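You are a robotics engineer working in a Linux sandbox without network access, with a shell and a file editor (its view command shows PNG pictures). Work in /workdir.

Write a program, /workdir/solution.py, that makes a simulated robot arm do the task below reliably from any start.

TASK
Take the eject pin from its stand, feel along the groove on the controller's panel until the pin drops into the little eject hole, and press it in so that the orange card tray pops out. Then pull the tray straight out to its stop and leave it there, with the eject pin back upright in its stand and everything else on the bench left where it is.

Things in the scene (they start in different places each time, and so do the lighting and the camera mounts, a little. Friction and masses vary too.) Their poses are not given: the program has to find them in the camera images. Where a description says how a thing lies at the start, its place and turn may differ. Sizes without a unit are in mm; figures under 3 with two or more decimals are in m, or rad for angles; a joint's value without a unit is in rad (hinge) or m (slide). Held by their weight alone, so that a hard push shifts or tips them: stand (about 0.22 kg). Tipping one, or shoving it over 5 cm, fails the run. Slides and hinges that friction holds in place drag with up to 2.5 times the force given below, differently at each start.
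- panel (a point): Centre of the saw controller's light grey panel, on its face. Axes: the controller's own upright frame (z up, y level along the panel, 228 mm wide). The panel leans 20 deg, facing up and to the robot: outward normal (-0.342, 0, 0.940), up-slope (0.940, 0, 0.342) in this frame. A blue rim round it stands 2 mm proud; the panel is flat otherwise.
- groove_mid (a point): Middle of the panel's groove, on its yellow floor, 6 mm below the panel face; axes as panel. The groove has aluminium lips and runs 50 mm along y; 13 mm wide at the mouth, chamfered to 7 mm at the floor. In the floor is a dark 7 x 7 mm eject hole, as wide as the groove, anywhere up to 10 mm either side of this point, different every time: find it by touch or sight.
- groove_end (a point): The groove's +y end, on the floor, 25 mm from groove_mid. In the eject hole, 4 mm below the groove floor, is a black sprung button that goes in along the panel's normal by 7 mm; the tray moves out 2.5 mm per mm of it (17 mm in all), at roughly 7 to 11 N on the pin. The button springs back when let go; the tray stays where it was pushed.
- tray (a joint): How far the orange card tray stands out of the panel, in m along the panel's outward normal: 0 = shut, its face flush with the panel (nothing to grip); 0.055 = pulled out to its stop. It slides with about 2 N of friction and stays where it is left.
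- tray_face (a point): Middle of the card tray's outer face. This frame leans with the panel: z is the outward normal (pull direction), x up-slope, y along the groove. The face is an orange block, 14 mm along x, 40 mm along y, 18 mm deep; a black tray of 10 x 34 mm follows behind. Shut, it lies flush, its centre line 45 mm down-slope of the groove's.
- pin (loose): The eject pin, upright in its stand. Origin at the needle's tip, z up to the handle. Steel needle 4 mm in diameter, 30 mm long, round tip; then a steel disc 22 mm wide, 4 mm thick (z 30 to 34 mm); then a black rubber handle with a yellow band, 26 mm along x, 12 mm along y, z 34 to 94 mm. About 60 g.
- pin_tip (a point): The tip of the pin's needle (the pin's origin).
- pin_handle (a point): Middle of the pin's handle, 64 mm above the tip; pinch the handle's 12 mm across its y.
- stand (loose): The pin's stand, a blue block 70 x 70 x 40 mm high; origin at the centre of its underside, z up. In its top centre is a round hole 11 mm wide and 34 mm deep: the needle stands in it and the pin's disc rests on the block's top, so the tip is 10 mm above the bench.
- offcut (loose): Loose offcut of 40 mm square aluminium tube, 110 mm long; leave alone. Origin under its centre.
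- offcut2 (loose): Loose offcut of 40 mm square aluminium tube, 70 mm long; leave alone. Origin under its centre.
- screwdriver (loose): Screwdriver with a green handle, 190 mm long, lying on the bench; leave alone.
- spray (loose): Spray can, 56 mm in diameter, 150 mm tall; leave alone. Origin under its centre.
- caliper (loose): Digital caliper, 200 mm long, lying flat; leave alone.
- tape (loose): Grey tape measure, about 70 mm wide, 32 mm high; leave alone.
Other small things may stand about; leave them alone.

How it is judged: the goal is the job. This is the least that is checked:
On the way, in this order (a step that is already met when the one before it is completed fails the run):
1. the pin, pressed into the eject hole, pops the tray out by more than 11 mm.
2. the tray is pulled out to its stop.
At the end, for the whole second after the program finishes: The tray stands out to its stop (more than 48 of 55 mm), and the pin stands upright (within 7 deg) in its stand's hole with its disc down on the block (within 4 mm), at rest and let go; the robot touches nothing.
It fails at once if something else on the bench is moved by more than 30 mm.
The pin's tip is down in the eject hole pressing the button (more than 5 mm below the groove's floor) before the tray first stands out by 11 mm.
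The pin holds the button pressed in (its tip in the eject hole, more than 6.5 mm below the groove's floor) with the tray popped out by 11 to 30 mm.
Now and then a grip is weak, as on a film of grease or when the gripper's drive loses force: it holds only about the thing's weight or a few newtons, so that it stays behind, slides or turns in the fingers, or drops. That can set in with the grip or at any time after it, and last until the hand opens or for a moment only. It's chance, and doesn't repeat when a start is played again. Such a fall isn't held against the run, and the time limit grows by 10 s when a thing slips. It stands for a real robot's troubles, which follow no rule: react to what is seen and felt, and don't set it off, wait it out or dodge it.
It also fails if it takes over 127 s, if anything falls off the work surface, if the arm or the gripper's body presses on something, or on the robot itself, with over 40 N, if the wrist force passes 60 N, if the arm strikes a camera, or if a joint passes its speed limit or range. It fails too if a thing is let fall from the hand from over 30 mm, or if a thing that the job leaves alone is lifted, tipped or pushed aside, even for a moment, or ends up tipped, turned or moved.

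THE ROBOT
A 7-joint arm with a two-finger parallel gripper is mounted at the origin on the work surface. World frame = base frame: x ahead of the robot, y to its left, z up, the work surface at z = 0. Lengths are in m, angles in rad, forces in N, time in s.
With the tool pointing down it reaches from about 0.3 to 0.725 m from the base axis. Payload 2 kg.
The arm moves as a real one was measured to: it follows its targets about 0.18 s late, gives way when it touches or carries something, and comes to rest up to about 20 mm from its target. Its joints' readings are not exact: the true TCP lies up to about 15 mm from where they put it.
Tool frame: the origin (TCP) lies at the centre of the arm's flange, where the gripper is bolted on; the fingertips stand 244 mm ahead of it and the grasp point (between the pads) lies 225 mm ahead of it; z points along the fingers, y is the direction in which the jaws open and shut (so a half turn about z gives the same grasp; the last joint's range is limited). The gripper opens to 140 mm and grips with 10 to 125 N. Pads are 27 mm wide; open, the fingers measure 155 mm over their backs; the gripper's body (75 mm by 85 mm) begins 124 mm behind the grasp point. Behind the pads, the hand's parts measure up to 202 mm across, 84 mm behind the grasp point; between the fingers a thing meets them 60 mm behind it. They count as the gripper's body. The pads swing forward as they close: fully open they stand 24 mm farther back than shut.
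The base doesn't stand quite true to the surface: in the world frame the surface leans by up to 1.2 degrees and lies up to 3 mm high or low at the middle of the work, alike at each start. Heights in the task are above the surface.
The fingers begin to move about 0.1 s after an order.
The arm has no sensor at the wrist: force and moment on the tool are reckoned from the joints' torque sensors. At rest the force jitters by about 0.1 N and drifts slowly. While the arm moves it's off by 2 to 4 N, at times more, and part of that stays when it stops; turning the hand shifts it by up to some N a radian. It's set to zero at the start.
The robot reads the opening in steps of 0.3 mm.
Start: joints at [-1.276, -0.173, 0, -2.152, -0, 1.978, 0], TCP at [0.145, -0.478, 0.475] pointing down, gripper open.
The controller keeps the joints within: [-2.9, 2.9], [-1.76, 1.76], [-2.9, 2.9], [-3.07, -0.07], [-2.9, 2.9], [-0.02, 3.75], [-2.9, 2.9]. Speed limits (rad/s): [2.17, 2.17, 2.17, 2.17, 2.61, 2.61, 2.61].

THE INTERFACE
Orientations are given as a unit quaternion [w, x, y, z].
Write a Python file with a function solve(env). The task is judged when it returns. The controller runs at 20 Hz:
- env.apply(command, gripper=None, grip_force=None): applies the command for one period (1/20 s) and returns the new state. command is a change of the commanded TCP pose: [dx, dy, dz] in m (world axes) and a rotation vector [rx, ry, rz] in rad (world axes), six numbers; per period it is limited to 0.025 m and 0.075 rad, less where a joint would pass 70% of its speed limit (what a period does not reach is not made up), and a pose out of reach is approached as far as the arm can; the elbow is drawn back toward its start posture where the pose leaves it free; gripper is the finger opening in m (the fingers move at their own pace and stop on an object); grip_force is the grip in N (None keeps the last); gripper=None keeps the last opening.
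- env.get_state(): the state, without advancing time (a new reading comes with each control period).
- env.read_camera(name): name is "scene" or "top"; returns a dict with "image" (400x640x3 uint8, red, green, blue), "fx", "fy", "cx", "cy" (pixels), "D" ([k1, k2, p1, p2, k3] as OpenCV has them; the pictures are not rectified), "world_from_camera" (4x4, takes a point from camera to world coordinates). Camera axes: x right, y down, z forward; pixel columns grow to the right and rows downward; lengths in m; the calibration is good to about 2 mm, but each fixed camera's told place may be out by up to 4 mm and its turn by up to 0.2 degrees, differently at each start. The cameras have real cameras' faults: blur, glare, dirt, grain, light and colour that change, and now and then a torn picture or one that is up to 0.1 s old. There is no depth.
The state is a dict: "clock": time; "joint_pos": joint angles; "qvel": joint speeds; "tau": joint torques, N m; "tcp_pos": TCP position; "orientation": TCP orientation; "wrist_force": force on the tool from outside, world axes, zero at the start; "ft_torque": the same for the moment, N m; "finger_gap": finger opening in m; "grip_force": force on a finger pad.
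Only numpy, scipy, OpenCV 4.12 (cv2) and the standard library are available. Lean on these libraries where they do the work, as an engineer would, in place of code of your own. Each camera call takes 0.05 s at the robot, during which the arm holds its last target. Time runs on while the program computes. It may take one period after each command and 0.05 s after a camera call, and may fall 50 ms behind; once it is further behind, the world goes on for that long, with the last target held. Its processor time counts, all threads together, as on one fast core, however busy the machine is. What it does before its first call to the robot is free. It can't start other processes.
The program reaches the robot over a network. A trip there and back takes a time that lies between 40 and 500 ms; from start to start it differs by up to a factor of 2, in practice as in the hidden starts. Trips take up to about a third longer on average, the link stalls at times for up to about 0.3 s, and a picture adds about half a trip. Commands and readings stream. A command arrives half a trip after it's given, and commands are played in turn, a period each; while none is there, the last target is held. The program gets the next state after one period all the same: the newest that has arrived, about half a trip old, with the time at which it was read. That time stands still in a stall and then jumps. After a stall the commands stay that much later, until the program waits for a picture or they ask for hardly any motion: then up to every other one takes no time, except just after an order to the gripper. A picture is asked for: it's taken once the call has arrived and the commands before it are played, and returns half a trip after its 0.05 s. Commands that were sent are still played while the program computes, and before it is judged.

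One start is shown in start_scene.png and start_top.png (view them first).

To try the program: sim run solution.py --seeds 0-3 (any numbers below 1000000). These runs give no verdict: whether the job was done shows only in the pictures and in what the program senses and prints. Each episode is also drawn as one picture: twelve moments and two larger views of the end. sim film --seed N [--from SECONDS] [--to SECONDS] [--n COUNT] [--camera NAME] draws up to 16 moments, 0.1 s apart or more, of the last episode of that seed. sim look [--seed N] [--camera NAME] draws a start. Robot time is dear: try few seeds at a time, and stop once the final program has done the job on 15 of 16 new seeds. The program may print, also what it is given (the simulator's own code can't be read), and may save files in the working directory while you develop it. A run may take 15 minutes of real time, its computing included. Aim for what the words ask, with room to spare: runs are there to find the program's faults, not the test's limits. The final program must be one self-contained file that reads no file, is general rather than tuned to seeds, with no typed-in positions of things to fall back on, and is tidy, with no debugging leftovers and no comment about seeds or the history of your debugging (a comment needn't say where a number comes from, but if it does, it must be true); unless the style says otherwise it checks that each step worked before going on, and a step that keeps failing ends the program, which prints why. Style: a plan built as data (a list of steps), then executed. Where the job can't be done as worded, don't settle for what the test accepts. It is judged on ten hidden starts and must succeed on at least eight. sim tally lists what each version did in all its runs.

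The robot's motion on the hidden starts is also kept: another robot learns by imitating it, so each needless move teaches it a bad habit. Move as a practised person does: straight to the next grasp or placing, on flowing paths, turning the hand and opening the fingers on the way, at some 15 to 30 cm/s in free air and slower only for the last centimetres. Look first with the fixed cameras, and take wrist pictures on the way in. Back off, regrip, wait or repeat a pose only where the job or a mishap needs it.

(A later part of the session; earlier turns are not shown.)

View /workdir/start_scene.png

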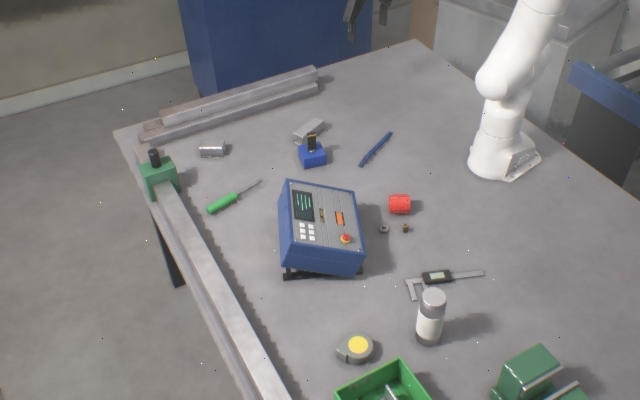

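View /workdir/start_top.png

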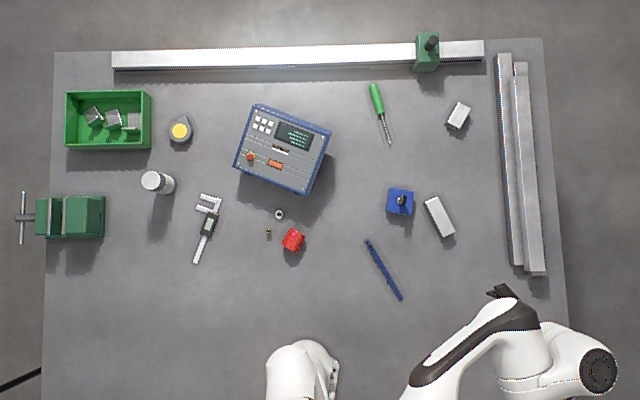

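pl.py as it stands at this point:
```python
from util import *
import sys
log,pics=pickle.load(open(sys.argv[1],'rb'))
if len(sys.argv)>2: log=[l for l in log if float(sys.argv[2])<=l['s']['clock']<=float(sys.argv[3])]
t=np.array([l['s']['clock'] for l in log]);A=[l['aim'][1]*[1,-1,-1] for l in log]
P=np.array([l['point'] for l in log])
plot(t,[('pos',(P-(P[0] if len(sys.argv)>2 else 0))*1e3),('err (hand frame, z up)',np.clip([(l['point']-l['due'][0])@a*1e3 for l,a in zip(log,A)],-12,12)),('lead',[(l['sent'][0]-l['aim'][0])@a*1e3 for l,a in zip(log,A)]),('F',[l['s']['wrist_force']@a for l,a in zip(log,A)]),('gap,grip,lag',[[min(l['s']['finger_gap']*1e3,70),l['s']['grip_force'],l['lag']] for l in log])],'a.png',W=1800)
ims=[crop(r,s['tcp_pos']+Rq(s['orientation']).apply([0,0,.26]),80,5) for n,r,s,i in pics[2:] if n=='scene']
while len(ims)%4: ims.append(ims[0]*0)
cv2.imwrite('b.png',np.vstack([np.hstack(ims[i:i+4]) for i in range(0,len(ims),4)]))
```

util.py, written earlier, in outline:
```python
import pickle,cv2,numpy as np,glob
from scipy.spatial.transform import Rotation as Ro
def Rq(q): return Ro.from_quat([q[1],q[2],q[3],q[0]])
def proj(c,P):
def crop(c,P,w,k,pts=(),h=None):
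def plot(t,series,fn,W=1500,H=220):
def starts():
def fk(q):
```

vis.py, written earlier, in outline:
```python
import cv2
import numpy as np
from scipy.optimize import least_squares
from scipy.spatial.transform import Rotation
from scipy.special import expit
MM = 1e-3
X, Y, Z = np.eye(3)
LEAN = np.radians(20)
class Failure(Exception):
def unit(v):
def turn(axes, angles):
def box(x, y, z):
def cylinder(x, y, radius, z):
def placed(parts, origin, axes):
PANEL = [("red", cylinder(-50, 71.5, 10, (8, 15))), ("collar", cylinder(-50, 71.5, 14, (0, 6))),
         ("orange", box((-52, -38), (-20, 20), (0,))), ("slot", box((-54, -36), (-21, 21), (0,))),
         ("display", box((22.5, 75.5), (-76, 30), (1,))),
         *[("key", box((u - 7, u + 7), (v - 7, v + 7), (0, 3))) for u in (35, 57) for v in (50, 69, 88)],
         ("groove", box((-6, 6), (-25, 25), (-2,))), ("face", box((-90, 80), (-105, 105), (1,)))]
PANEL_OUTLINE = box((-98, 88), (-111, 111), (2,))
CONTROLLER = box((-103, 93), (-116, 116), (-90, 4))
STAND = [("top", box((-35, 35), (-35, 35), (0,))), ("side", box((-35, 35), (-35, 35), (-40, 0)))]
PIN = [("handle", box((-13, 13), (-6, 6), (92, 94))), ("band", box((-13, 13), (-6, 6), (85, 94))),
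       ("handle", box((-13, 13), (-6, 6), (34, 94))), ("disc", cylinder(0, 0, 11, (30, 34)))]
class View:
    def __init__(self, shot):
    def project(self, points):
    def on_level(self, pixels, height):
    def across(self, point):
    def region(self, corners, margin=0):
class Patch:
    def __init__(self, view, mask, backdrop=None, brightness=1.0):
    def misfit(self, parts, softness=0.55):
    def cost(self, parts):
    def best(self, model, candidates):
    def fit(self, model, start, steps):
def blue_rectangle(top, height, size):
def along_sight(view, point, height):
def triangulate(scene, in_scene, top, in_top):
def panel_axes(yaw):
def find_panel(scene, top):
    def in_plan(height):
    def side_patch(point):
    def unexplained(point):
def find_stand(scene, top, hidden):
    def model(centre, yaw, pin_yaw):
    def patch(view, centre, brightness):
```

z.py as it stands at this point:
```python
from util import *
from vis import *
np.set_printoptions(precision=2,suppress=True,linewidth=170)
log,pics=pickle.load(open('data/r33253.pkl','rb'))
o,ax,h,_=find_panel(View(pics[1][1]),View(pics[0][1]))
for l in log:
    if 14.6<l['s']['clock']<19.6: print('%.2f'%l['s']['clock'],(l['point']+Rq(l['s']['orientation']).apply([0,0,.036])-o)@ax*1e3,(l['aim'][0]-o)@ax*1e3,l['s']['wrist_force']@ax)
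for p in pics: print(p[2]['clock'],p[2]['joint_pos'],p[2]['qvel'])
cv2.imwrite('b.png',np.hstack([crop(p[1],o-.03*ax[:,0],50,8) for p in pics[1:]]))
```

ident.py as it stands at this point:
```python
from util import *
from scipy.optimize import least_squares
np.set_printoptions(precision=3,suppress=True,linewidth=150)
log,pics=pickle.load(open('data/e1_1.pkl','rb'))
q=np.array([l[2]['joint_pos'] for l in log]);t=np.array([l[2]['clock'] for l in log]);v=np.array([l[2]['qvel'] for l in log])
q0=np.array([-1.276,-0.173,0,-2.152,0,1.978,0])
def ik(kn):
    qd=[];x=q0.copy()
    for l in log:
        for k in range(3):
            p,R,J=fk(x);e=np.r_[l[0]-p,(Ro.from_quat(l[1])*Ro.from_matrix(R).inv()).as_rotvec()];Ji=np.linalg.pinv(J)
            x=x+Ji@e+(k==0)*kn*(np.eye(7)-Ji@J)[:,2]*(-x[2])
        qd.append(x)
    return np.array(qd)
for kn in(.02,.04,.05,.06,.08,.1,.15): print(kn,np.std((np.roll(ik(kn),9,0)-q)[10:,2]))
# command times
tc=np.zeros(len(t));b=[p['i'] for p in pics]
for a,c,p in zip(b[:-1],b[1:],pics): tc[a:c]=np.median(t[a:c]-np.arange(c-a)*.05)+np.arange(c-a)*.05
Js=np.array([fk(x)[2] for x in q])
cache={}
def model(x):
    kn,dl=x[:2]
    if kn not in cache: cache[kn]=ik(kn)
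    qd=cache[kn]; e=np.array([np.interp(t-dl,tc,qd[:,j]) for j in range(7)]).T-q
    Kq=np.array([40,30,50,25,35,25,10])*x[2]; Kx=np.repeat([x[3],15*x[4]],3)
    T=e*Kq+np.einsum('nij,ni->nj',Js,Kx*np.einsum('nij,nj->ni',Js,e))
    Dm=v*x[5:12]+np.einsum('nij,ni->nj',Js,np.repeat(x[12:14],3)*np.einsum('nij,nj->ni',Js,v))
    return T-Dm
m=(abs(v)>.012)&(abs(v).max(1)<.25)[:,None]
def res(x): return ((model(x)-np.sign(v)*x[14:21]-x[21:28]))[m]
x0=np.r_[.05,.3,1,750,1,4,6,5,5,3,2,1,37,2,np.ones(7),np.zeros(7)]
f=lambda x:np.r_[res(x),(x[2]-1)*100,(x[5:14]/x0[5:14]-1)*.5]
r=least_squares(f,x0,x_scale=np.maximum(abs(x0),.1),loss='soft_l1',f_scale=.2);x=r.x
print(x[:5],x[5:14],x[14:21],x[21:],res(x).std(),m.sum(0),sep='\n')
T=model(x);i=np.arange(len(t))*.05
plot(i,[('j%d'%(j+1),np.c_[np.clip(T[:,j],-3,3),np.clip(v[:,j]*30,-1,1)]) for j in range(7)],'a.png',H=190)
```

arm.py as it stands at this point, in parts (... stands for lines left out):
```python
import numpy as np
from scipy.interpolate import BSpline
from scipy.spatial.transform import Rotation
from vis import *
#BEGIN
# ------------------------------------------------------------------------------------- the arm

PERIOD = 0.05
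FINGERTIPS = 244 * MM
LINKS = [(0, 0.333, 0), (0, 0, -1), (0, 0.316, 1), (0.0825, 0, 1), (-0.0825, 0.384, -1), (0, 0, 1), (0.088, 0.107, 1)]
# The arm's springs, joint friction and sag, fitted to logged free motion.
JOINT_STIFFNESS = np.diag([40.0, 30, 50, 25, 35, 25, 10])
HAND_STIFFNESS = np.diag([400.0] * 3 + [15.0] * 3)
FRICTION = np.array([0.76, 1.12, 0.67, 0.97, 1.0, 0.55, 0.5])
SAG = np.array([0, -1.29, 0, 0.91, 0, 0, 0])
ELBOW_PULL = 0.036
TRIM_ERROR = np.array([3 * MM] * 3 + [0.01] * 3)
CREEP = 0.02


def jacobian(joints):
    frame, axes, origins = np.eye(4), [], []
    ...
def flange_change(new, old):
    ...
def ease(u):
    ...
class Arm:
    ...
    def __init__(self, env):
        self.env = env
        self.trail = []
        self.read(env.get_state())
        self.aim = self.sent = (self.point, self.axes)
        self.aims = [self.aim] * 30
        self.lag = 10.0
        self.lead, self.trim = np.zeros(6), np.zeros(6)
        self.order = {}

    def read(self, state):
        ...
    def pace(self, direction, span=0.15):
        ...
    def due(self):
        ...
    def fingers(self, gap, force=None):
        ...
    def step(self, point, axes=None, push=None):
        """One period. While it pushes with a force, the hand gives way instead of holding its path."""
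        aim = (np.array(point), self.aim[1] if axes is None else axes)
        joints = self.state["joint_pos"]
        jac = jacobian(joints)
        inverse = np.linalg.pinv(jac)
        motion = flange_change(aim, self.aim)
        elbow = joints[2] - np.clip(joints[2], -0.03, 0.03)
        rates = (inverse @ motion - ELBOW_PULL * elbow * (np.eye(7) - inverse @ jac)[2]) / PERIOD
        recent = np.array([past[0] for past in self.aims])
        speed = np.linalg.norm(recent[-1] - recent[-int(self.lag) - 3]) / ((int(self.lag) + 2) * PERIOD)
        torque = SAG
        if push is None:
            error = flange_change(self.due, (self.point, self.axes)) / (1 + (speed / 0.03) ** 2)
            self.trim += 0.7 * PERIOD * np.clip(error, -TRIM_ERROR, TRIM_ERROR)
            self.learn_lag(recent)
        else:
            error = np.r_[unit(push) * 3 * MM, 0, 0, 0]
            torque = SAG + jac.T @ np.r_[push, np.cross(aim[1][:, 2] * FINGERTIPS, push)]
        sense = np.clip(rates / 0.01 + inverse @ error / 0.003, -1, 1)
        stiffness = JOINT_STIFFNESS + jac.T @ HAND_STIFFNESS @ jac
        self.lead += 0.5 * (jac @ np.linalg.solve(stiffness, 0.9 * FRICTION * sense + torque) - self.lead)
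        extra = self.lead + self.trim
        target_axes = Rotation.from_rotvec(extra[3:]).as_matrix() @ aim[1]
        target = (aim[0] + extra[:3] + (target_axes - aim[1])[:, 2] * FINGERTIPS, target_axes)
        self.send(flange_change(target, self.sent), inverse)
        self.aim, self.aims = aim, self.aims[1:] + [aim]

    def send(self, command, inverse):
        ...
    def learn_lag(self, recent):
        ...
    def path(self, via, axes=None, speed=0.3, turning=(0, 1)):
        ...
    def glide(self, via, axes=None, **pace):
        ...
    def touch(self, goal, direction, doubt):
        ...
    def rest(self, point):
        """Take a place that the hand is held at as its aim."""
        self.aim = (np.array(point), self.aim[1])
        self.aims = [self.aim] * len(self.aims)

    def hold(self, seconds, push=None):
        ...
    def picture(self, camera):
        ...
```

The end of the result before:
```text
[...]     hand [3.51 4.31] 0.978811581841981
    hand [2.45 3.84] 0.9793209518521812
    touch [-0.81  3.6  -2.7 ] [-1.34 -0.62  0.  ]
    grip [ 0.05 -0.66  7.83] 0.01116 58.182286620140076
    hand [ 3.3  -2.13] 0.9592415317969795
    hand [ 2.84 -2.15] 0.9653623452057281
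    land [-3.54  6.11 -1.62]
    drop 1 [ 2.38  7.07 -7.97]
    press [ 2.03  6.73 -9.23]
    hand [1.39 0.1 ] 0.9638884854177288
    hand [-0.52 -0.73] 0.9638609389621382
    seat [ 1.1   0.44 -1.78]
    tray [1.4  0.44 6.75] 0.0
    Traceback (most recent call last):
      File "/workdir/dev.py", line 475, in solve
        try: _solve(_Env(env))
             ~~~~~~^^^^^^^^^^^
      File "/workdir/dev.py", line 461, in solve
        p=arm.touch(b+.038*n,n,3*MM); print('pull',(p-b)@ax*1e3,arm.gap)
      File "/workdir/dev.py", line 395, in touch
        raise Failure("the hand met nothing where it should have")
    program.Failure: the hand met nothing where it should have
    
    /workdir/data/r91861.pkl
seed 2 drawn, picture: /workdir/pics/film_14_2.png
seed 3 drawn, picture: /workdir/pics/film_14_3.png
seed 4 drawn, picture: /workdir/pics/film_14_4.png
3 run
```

```bash
cd /workdir; python3 pl.py data/r91861.pkl 8 17; cp a.png c.png; python3 pl.py data/r94990.pkl 13 34
```

View /workdir/c.png

View /workdir/a.png

View /workdir/b.png

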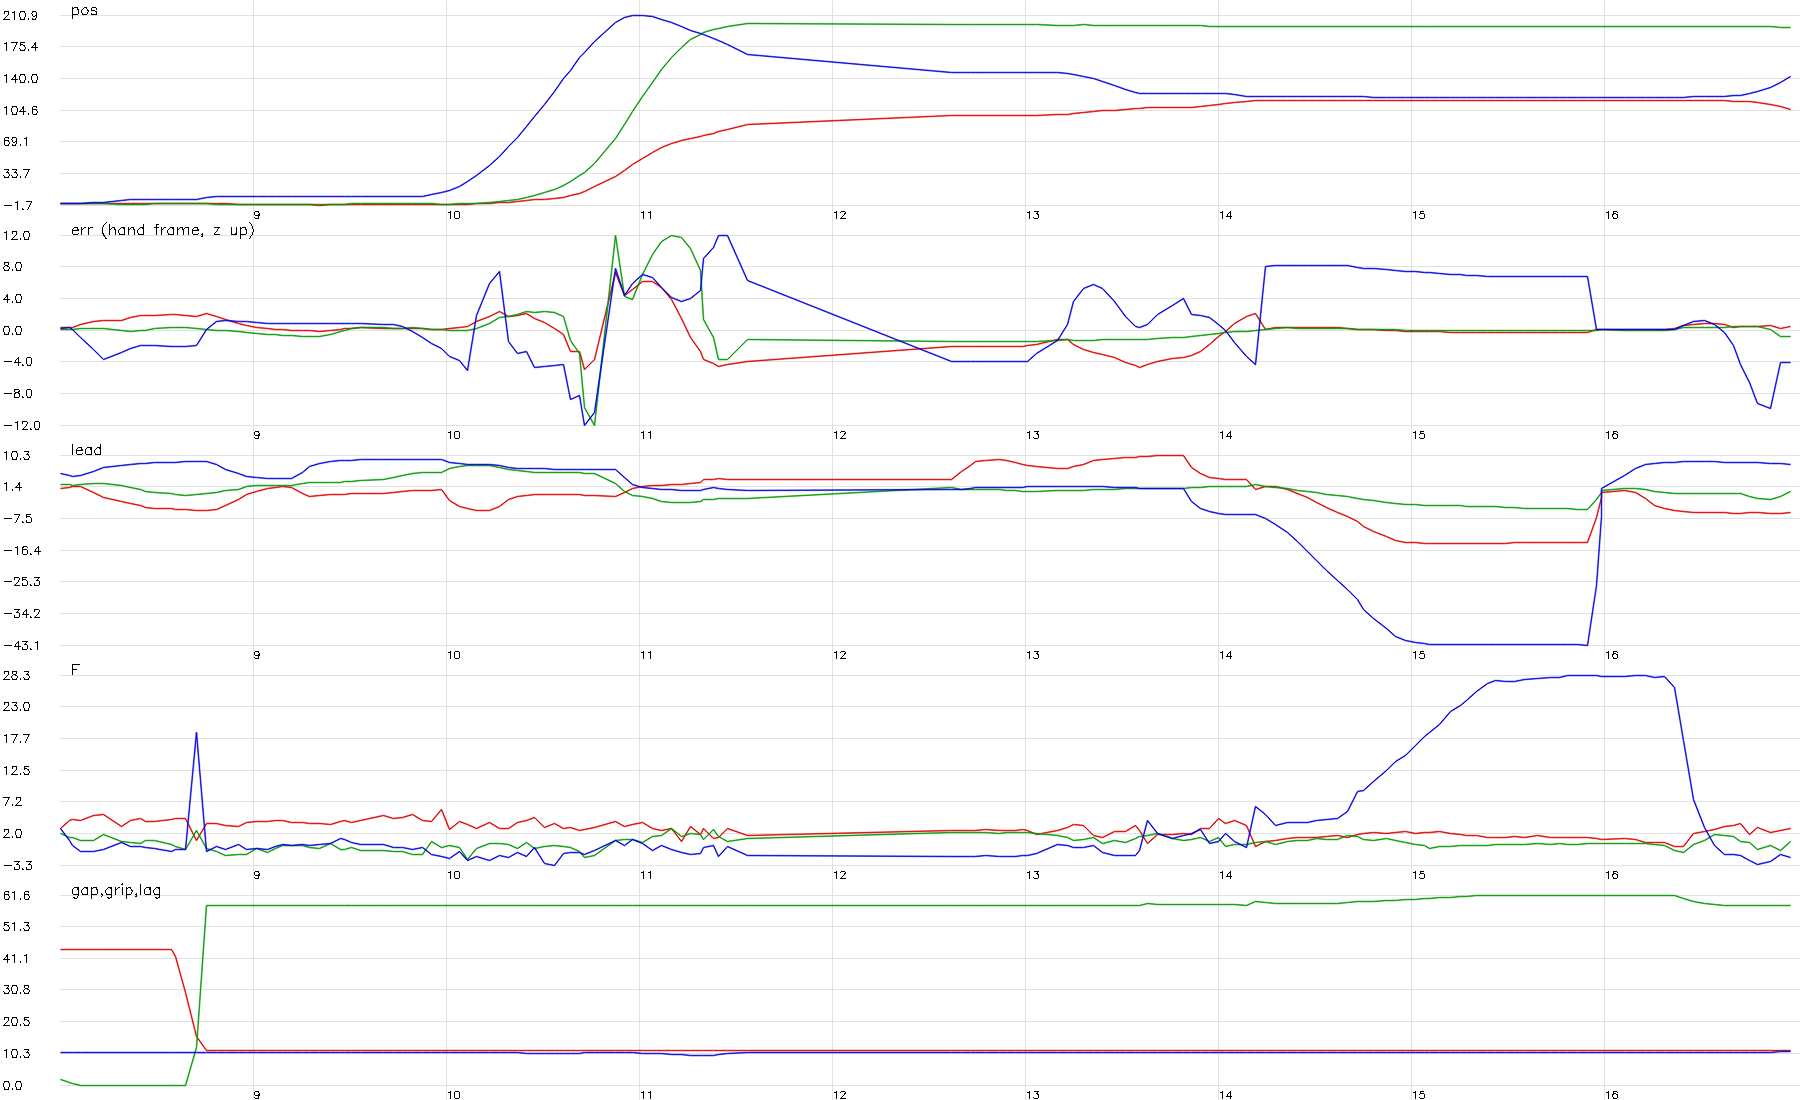

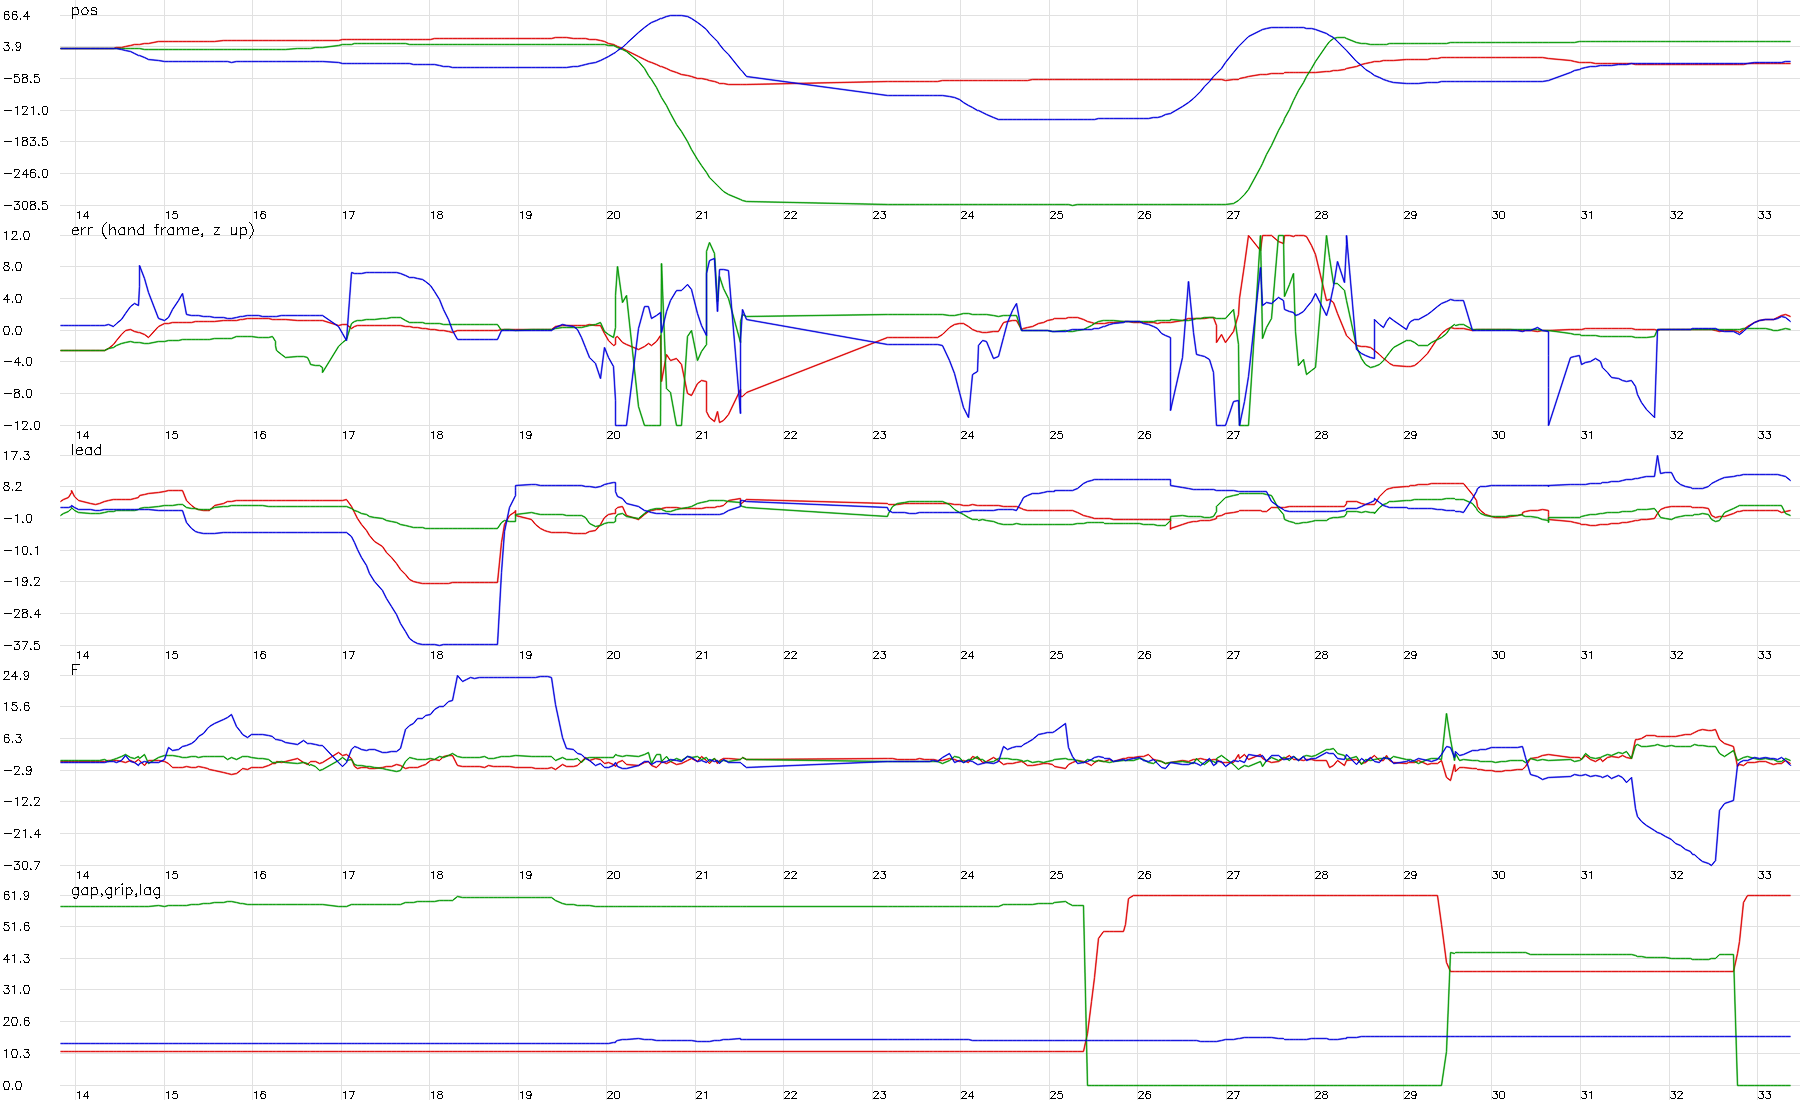

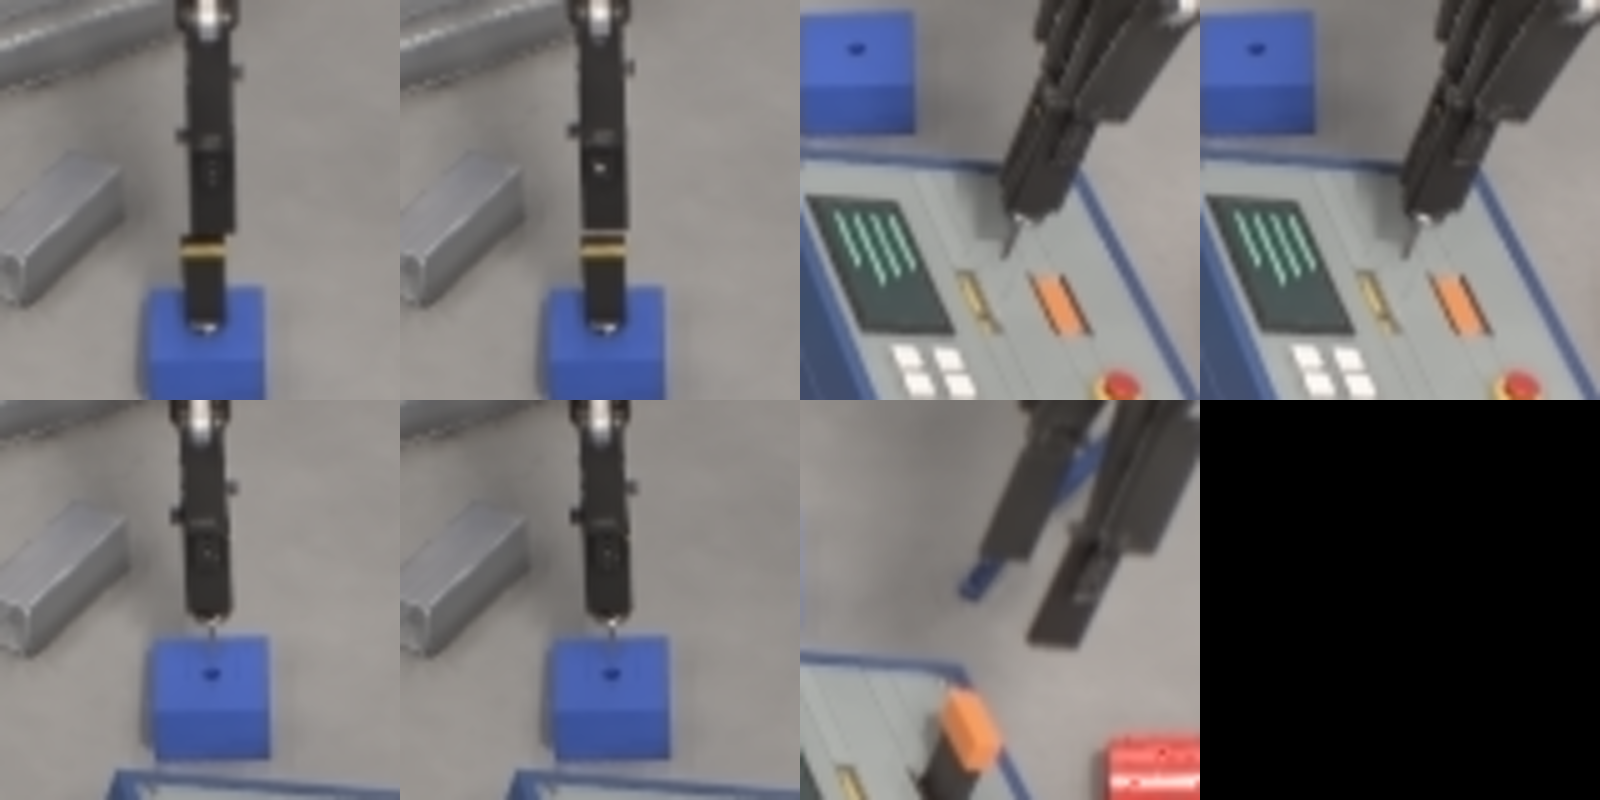

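```bash
cd /workdir; cat >> util.py <<'E'
MS=[4.97,.647,3.229,3.588,1.226,1.667,.735];CM=[[.004,.002,-.048],[-.003,-.029,.003],[.028,.039,-.067],[-.053,.104,.027],[-.012,.041,-.038],[.06,-.014,-.01],[.01,-.004,-.045]];IN=[.01,.02,.03,.025,.025,.005,.01]
def mass(q):
    T=np.eye(4);ax=[];o=[];M=np.zeros((7,7))
    for i,((a,d,s),t) in enumerate(zip(DH,q)):
        ca=1-abs(s);c,n=np.cos(t),np.sin(t)
        T=T@np.array([[c,-n,0,a],[n*ca,c*ca,-s,-s*d],[n*s,c*s,ca,ca*d],[0,0,0,1]])
        ax.append(T[:3,2]);o.append(T[:3,3]);A=np.array(ax)
        for m,cm,I in [(MS[i],CM[i],IN[i])]+([(1.3,[0,0,.07],.004)] if i==6 else []):
            Jv=np.cross(A,T[:3,:3]@cm+T[:3,3]-np.array(o));M[:i+1,:i+1]+=m*Jv@Jv.T+I*A@A.T
    return M
E
cat > ident3.py <<'E'
from util import *
from scipy.optimize import least_squares
from multiprocessing import Pool
np.set_printoptions(precision=2,suppress=True,linewidth=150)
segs=[]
files=['r33253','r94990','r21103','r91861']
for fi,fn in enumerate(files):
    log,pics=pickle.load(open('data/%s.pkl'%fn,'rb'))
    x=pics[0][2]['joint_pos'].copy();qd=[]
    for l in log:
        R=l['sent'][1];p=l['sent'][0]-R[:,2]*.244
        for k in range(3):
            pp,RR,J=fk(x);e=np.r_[p-pp,Ro.from_matrix(R@RR.T).as_rotvec()];Ji=np.linalg.pinv(J)
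            x=x+Ji@e+(k==0)*.036*(np.eye(7)-Ji@J)[:,2]*(-x[2])
        qd.append(x)
    qd=np.array(qd);t=np.array([l['s']['clock'] for l in log]);q=np.array([l['s']['joint_pos'] for l in log]);F=np.array([l['s']['wrist_force'][2] for l in log])
    P=sorted(set(p[3] for p in pics))
    S=[(0,P[1])]
    for a in P[1:4]:
        b=a+np.argmax(F[a:]-np.median(F[a:a+10])>2.2)-2; S.append((a,b))
    S.append((P[2]-55,P[2]))
    for a,b in S:
        if b-a<15: continue
        t0=np.median(t[a:b]-np.arange(b-a)*.05);ts=np.arange(t[a],t[b-1]+.03,.025);idx=(a+np.searchsorted(t[a:b],ts)).clip(a,b-1)
        u=np.vstack([qd[[max(a-1,0)]],qd[a:b]]) if a in P else qd[a-20:b]; tu=t0+(np.arange(len(u))-len(u)+b-a)*.05
        J=np.array([fk(x)[2] for x in q[a:b]]);M=np.array([mass(x) for x in q[a:b]])
        segs.append(dict(f=fi,t=t[a:b],q=q[a:b],ts=ts,u=u,tu=tu,J=J,M=M,idx=idx-a,lag=log[b-1]['lag']*.05-.18,v=np.array([l['s']['qvel'] for l in log[a:b]])))
x0=np.r_[4,6,5,5,3,2,1,37,2,.1,np.tile([0.76,1.12,0.67,0.97,1.0,0.55,0.5,-1.29,.91,0],4),[s['lag'] for s in segs]]
sc=np.r_[2,3,2,2,2,1,1,20,2,.2,np.tile([.3]*7+[.5,.5,.3],4),[.1]*len(segs)]
def sim(x,i):
    s=segs[i];g=x[10+s['f']*10:][:10];f=g[:7];b=np.array([0,g[7],0,g[8],0,g[9],0]);h=.025
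    u=np.array([np.interp(s['ts']+h-x[50+i],s['tu'],s['u'][:,j]) for j in range(7)]).T
    y=s['q'][0].copy();v=s['v'][0]*(abs(s['v'][0])>.01);out=[]
    for k,j in enumerate(s['idx']):
        out.append(y);J=s['J'][j];K=np.diag([40,30,50,25,35,25,10])+J.T@np.diag([400]*3+[15]*3)@J;M=(s['M'][j]+abs(x[9])*np.eye(7))/h
        A=M+np.diag(abs(x[:7]))+J.T@np.diag(np.repeat(abs(x[7:9]),3))@J+h*K;r=K@(u[k]-y)-b+M@v
        for it in range(12):
            for j in range(7):
                g=r[j]-A[j]@v+A[j,j]*v[j]; v[j]=(g-f[j] if g>f[j] else g+f[j] if g<-f[j] else 0)/A[j,j]
        y=y+h*v
    out=np.array(out);e=np.array([np.interp(s['t'],s['ts'],out[:,j]) for j in range(7)]).T-s['q']
    return np.einsum('nij,nj->ni',s['J'],e)*[1,1,1,.25,.25,.1]*1e3
def rs(x,i): return (sim(x,i)/(1+abs(segs[i]['v']).max(1)*5)[:,None]).ravel()
def f(x): return np.concatenate(Pl.starmap(rs,[(x,i) for i in range(len(segs))])+[(x-x0)/sc*1.5])
def blk(x,i):
    r=rs(x,i);J=np.zeros((len(r),len(x)))
    for k in [*range(10),*range(10+segs[i]['f']*10,20+segs[i]['f']*10),50+i]:
        y=x.copy();y[k]+=sc[k]*.03;J[:,k]=(rs(y,i)-r)/(sc[k]*.03)
    return J
def jac(x): return np.vstack(Pl.starmap(blk,[(x,i) for i in range(len(segs))])+[np.diag(1.5/sc)])
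Pl=Pool(4)
x=least_squares(f,x0,jac,x_scale=sc,loss='soft_l1',f_scale=.5,max_nfev=14).x
print(x[:10],x[10:50].reshape(4,10),x[50:],f(x0).std(),f(x).std(),sep='\n')
E=np.vstack([sim(x,i) for i in range(len(segs))]);plot(np.arange(len(E))*.05,[('p',E[:,:3].clip(-5,5)),('r',E[:,3:].clip(-5,5))],'a.png')
E
OMP_NUM_THREADS=1 OPENBLAS_NUM_THREADS=1 python3 ident3.py
```

View /workdir/a.png

```text
[ 4.38  5.85  4.88  4.47  2.79  2.    0.94 36.15  2.1   0.09]
[[ 0.68  1.33  0.78  1.21  0.85  0.58  0.51 -1.08  0.93 -0.07]
 [ 0.64  1.33  0.76  1.11  0.88  0.61  0.5  -1.18  0.86 -0.05]
 [ 0.69  1.15  0.64  1.04  0.78  0.61  0.51 -1.27  0.97  0.01]
 [ 0.78  1.14  0.73  1.12  0.93  0.58  0.49 -1.16  0.89 -0.02]]
[0.58 0.59 0.5  0.63 0.54 0.5  0.5  0.58 0.53 0.5  0.58 0.59 0.43 0.37 0.41 0.38 0.39]
1.312296235024927
0.43269982089037
```

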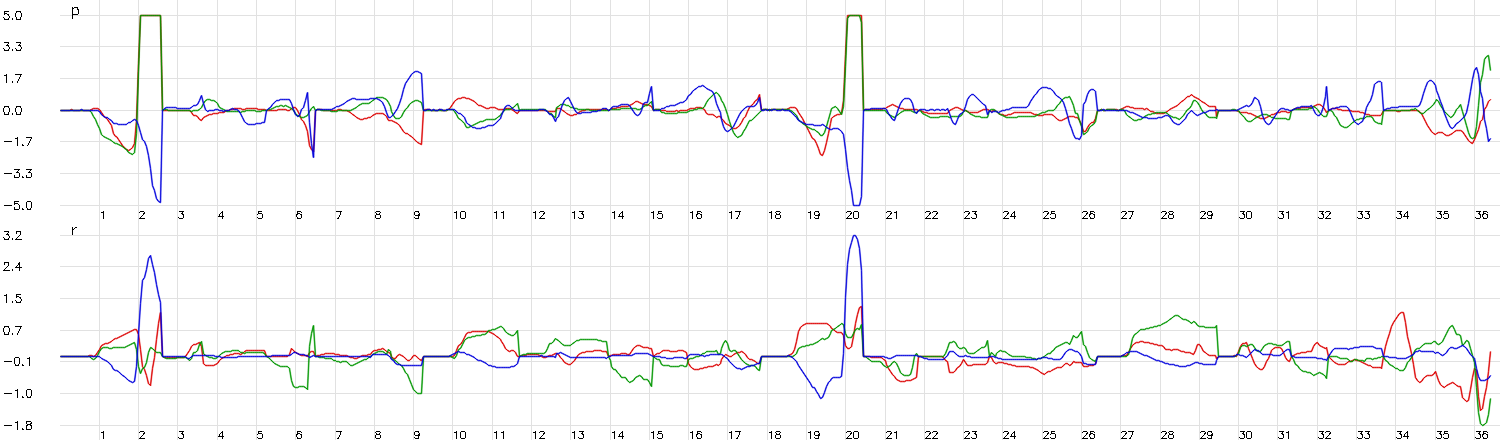

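```bash
cd /workdir; python3 - <<'E'
s=open('arm.py').read()
a=s.index('JOINT_STIFFNESS =');b=s.index('ELBOW_PULL')
s=s[:a]+'''JOINT_STIFFNESS, HAND_STIFFNESS = np.diag([40.0, 30, 50, 25, 35, 25, 10]), np.diag([400.0] * 3 + [15.0] * 3)
JOINT_DAMPING, HAND_DAMPING = np.diag([4.4, 5.9, 4.9, 4.5, 2.8, 2, 1]), np.diag([36.0] * 3 + [2.0] * 3)
FRICTION = np.array([0.7, 1.22, 0.73, 1.12, 0.86, 0.6, 0.5])
SAG = np.array([0, -1.17, 0, 0.91, 0, 0, 0])
'''+s[b:]
s=s.replace("        self.lag = 10.0\n","        self.joints = np.array(self.state[\"joint_pos\"])\n        self.lag = 9.0\n")
a=s.index('        joints = self.state["joint_pos"]');b=s.index('        recent = np')
s=s[:a]+'''        jac = jacobian(self.joints)
        inverse = np.linalg.pinv(jac)
        elbow = -ELBOW_PULL * self.joints[2] * (np.eye(7) - inverse @ jac)[2]
        change = inverse @ flange_change(aim, self.aim) + elbow
        change = np.linalg.pinv(jacobian(self.joints + change / 2)) @ flange_change(aim, self.aim) + elbow
        self.joints += change
        rates = change / PERIOD
'''+s[b:]
s=s.replace("        torque = SAG\n","        torque = SAG + (JOINT_DAMPING + jac.T @ HAND_DAMPING @ jac) @ rates\n").replace("torque = SAG + jac.T @ np.r_","torque += jac.T @ np.r_")
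s=s.replace("self.lead += 0.5 *","self.lead += 0.7 *")
s=s.replace('''        self.aim = (np.array(point), self.aim[1])
''','''        self.joints += np.linalg.pinv(jacobian(self.joints))[:, :3] @ (point - self.aim[0])
        self.aim = (np.array(point), self.aim[1])
''')
open('arm.py','w').write(s)
E
cat > plantsim.py <<'E'
from util import *
class Env:
    def __init__(s,fs=1,delay=7,seed=0):
        r=np.random.default_rng(seed)
        s.q=np.array([-1.276,-0.173,0,-2.152,0,1.978,0]);s.qd=s.q.copy();s.v=np.zeros(7);s.p,s.R,_=fk(s.q);s.t=0
        s.f=np.array([0.7,1.22,0.73,1.12,0.86,0.6,0.5])*fs*r.uniform(.9,1.1,7);s.b=np.array([0,-1.17,0,.91,0,0,0])
        s.buf=[s.st()]*delay;s.old=s.qd
    def st(s):
        p,R,J=fk(s.q);return dict(clock=s.t,joint_pos=s.q.copy(),tcp_pos=p,orientation=np.roll(Ro.from_matrix(R).as_quat(),1),wrist_force=np.zeros(3),finger_gap=.1)
    def tip(s): p,R,J=fk(s.q);return p+R[:,2]*.244
    def get_state(s): return s.buf[0]
    def run(s):
        J=fk(s.q)[2];K=np.diag([40,30,50,25,35,25,10])+J.T@np.diag([400]*3+[15]*3)@J;h=.025;M=(mass(s.q)+.09*np.eye(7))/h
        A=M+np.diag([4.4,5.9,4.9,4.5,2.8,2,1])+J.T@np.diag([36]*3+[2]*3)@J+h*K;v=s.v;f=s.f
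        for w in(.5,1):
            r=K@(s.old+(s.qd-s.old)*w-s.q)-s.b+M@v
            for it in range(15):
                for j in range(7):
                    g=r[j]-A[j]@v+A[j,j]*v[j]; v[j]=(g-f[j] if g>f[j] else g+f[j] if g<-f[j] else 0)/A[j,j]
            s.q=s.q+h*v
        s.old=s.qd;s.t+=.05;s.buf=s.buf[1:]+[s.st()]
    def apply(s,c,**k):
        s.p=s.p+c[:3];s.R=Ro.from_rotvec(c[3:]).as_matrix()@s.R
        for k in range(3):
            p,R,J=fk(s.qd);e=np.r_[s.p-p,Ro.from_matrix(s.R@R.T).as_rotvec()];Ji=np.linalg.pinv(J)
            s.qd=s.qd+Ji@e+(k==0)*.036*(np.eye(7)-Ji@J)[:,2]*(-s.qd[2])
        s.run();return s.buf[0]
if __name__=='__main__':
    from arm import *
    np.set_printoptions(precision=1,suppress=True,linewidth=170)
    out=[];r=np.random.default_rng(0)
    for k in range(8):
        e=Env(r.uniform(.9,1.1),r.integers(7,14),k);a=Arm(e);L=[];st=a.step;H=[];res=[]
        def step(*x,**k): st(*x,**k);L.append(np.r_[e.tip()-a.aims[-2][0],a.sent[0]-a.aim[0]]);H.append(e.tip())
        a.step=step
        def pic():
            a.hold(.3);p=H[-2]
            for i in range(14):e.run()
            res.append(np.linalg.norm(e.tip()-p)*1e3);a.buf=e.buf=[e.st()]*len(e.buf);a.read(e.get_state());a.rest(a.aim[0])
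        def touch(g,d,db):
            i=len(H)
            try:a.touch(g,d,db)
            except Failure:pass
            P=np.array(H[i:])-g;j=np.argmax(P@d>0);res.extend((P[j]@a.aim[1])[:2]*1e3)
        D=turn('ZX',[r.uniform(-.5,.5),np.pi]);p=np.array([r.uniform(.45,.56),-.23,.04])
        a.glide([p+[0,0,.135],p+[0,0,.11]],D);pic();touch(p+r.normal(0,.005,3),-Z,.008);a.hold(1)
        P=panel_axes(r.uniform(-.3,.3));g=np.array([r.uniform(.55,.7),.05,.16]);n=P[:,2];a.glide([p+[0,0,.21],g+n*.08,g+n*.03],P@turn('x',np.pi),turning=(.25,.95));pic();touch(g+r.normal(0,.002,3),-n,.008)
        a.glide([g+n*.1,p+[0,0,.21],p+[0,0,.06]],D,turning=(.2,.85));pic();touch(p+[0,0,.035],-Z,.005)
        print(np.array(res),a.joints-e.qd)
        L=np.array(L)*1e3;out+=[('err',L[:,:3].clip(-8,8))]; 
    n=min(len(o[1]) for o in out);plot(np.arange(n)*.05,[(k,v[:n]) for k,v in out[:4]],'a.png')
E
python3 plantsim.py
```

View /workdir/a.png

```text
[ 1.9 -0.5  0.2  3.3 -1.8  0.6  1.5 -1.  -0.1] [ 0. -0. -0.  0. -0. -0.  0.]
[ 0.9 -0.1  1.   1.6 -0.9  1.   0.9 -0.2 -1. ] [-0. -0.  0.  0.  0. -0. -0.]
[ 1.1 -0.   0.7  0.6 -0.4  0.3  1.2 -0.6 -0.2] [ 0. -0. -0.  0.  0. -0. -0.]
[ 1.5  0.3  0.1  1.3 -1.2  0.7  2.  -0.2  0. ] [-0. -0. -0.  0.  0. -0. -0.]
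[ 1.5  0.5  0.3  1.1  0.5  0.8  2.2 -0.7 -0. ] [-0. -0.  0.  0.  0. -0. -0.]
[ 1.9  0.8  0.6  3.7 -0.2  0.6  1.6 -0.6  0.1] [ 0. -0. -0.  0. -0. -0. -0.]
[ 1.   0.2  0.5  2.9 -0.4  0.3  1.7 -0.9 -0.1] [ 0. -0. -0.  0. -0. -0.  0.]
[ 1.   0.1  0.3  2.9 -1.3 -0.3  1.5 -0.4 -0.5] [-0. -0. -0.  0.  0. -0. -0.]
```

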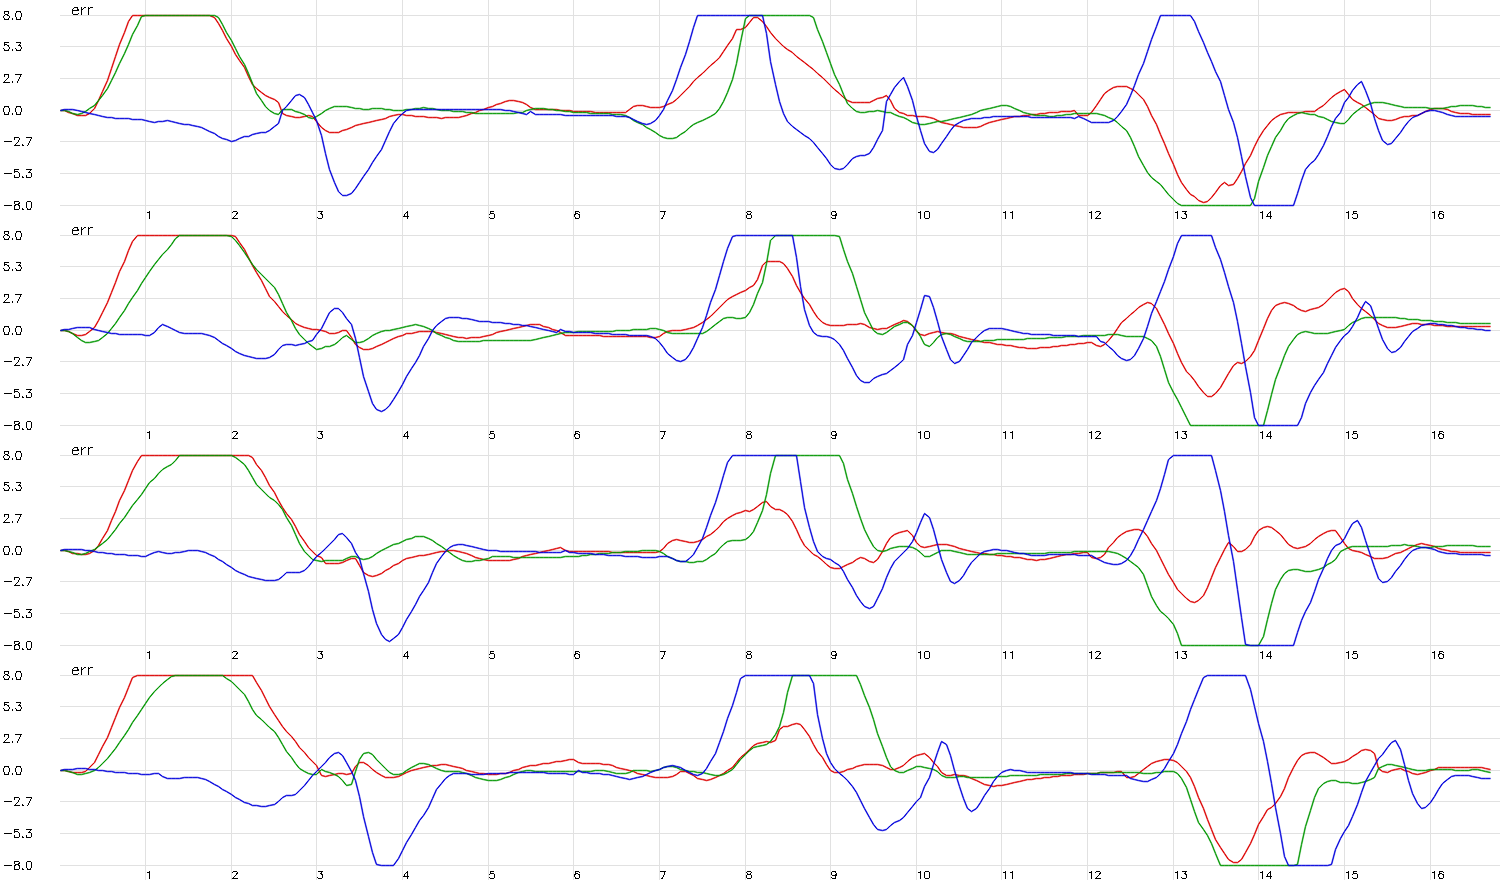

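```bash
cd /workdir; cat > z.py <<'E'
from util import *
from vis import *
np.set_printoptions(precision=1,suppress=True,linewidth=170)
sets=[(f,S) for f,S,T in starts()]+[(f+'T',T) for f,S,T in starts()]
for f in glob.glob('data/r*.pkl'): sets.append((f,[p[1] for p in pickle.load(open(f,'rb'))[1] if p[0]=='scene']))
p=pickle.load(open('data/e1_1.pkl','rb'))[1]; sets+=[('e1',[x['scene'] for x in p]),('e1T',[x['top'] for x in p])]
for f,S in sets:
    g=[s['image'].astype('f').mean(2) for s in S]
    for k in range(1,len(g)):
        sh=np.array([cv2.phaseCorrelate(cv2.GaussianBlur(g[0][r:r+50],(0,0),1),cv2.GaussianBlur(g[k][r:r+50],(0,0),1))[0] for r in range(0,400,50)])
        if abs(sh).max()>.5: print(f,k,sh.T)
L=starts(); A=[]
for f,S,T in L:
    s,t=View(S[-1]),View(T[-1]);o,ax,h,d=find_panel(s,t)
    g=np.stack(np.meshgrid(np.arange(32,-32,-.2),np.arange(12,-12,-.2)),-1)*1e-3
    P=d['in_top']+g[...,1:]*ax[:,0]+g[...,:1]*ax[:,1]-.006*ax[:,2]
    im=cv2.remap(T[-1]['image'][:,:,::-1],proj(T[-1],P).astype('f'),None,cv2.INTER_CUBIC);cv2.circle(im,(int(160-h*5e3),10),4,(0,0,255),-1);A.append(im)
cv2.imwrite('b.png',np.vstack([np.hstack(A[:5]),np.hstack(A[5:])]))
f,S,T=L[5];cv2.imwrite('a.png',np.vstack([np.hstack([x['image'] for x in S]),np.hstack([x['image'] for x in T])])[:,:,::-1])
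E
python3 z.py
```

View /workdir/a.png

View /workdir/b.png

```text
data/r33253.pkl 4 [[-0.2  0.6  0.  -0.1 -0.   0.  -0.   0.1]
 [ 0.1 -0.1 -0.1  0.2 -0.  -0.  -0.1  0.1]]
e1 4 [[-0.3  0.8 -0.1  0.   0.   0.   0.  -0. ]
 [-0.1  0.1 -0.1  0.   0.   0.  -0.   0. ]]
e1 5 [[ 0.1  0.4 -0.1  0.   0.   0.   0.   0. ]
 [-0.2  0.6  0.   0.   0.   0.   0.   0. ]]
e1 6 [[-0.   0.1  0.  -0.   0.   0.   0.   0. ]
 [-0.6 -0.2 -0.   0.   0.   0.  -0.   0. ]]
e1T 5 [[ 0.  -0.1  0.1 -0.  -0.2  0.1  0.  -0.1]
 [ 0.1  0.1  0.1 -0.  -0.   0.   0.2  0.6]]
```

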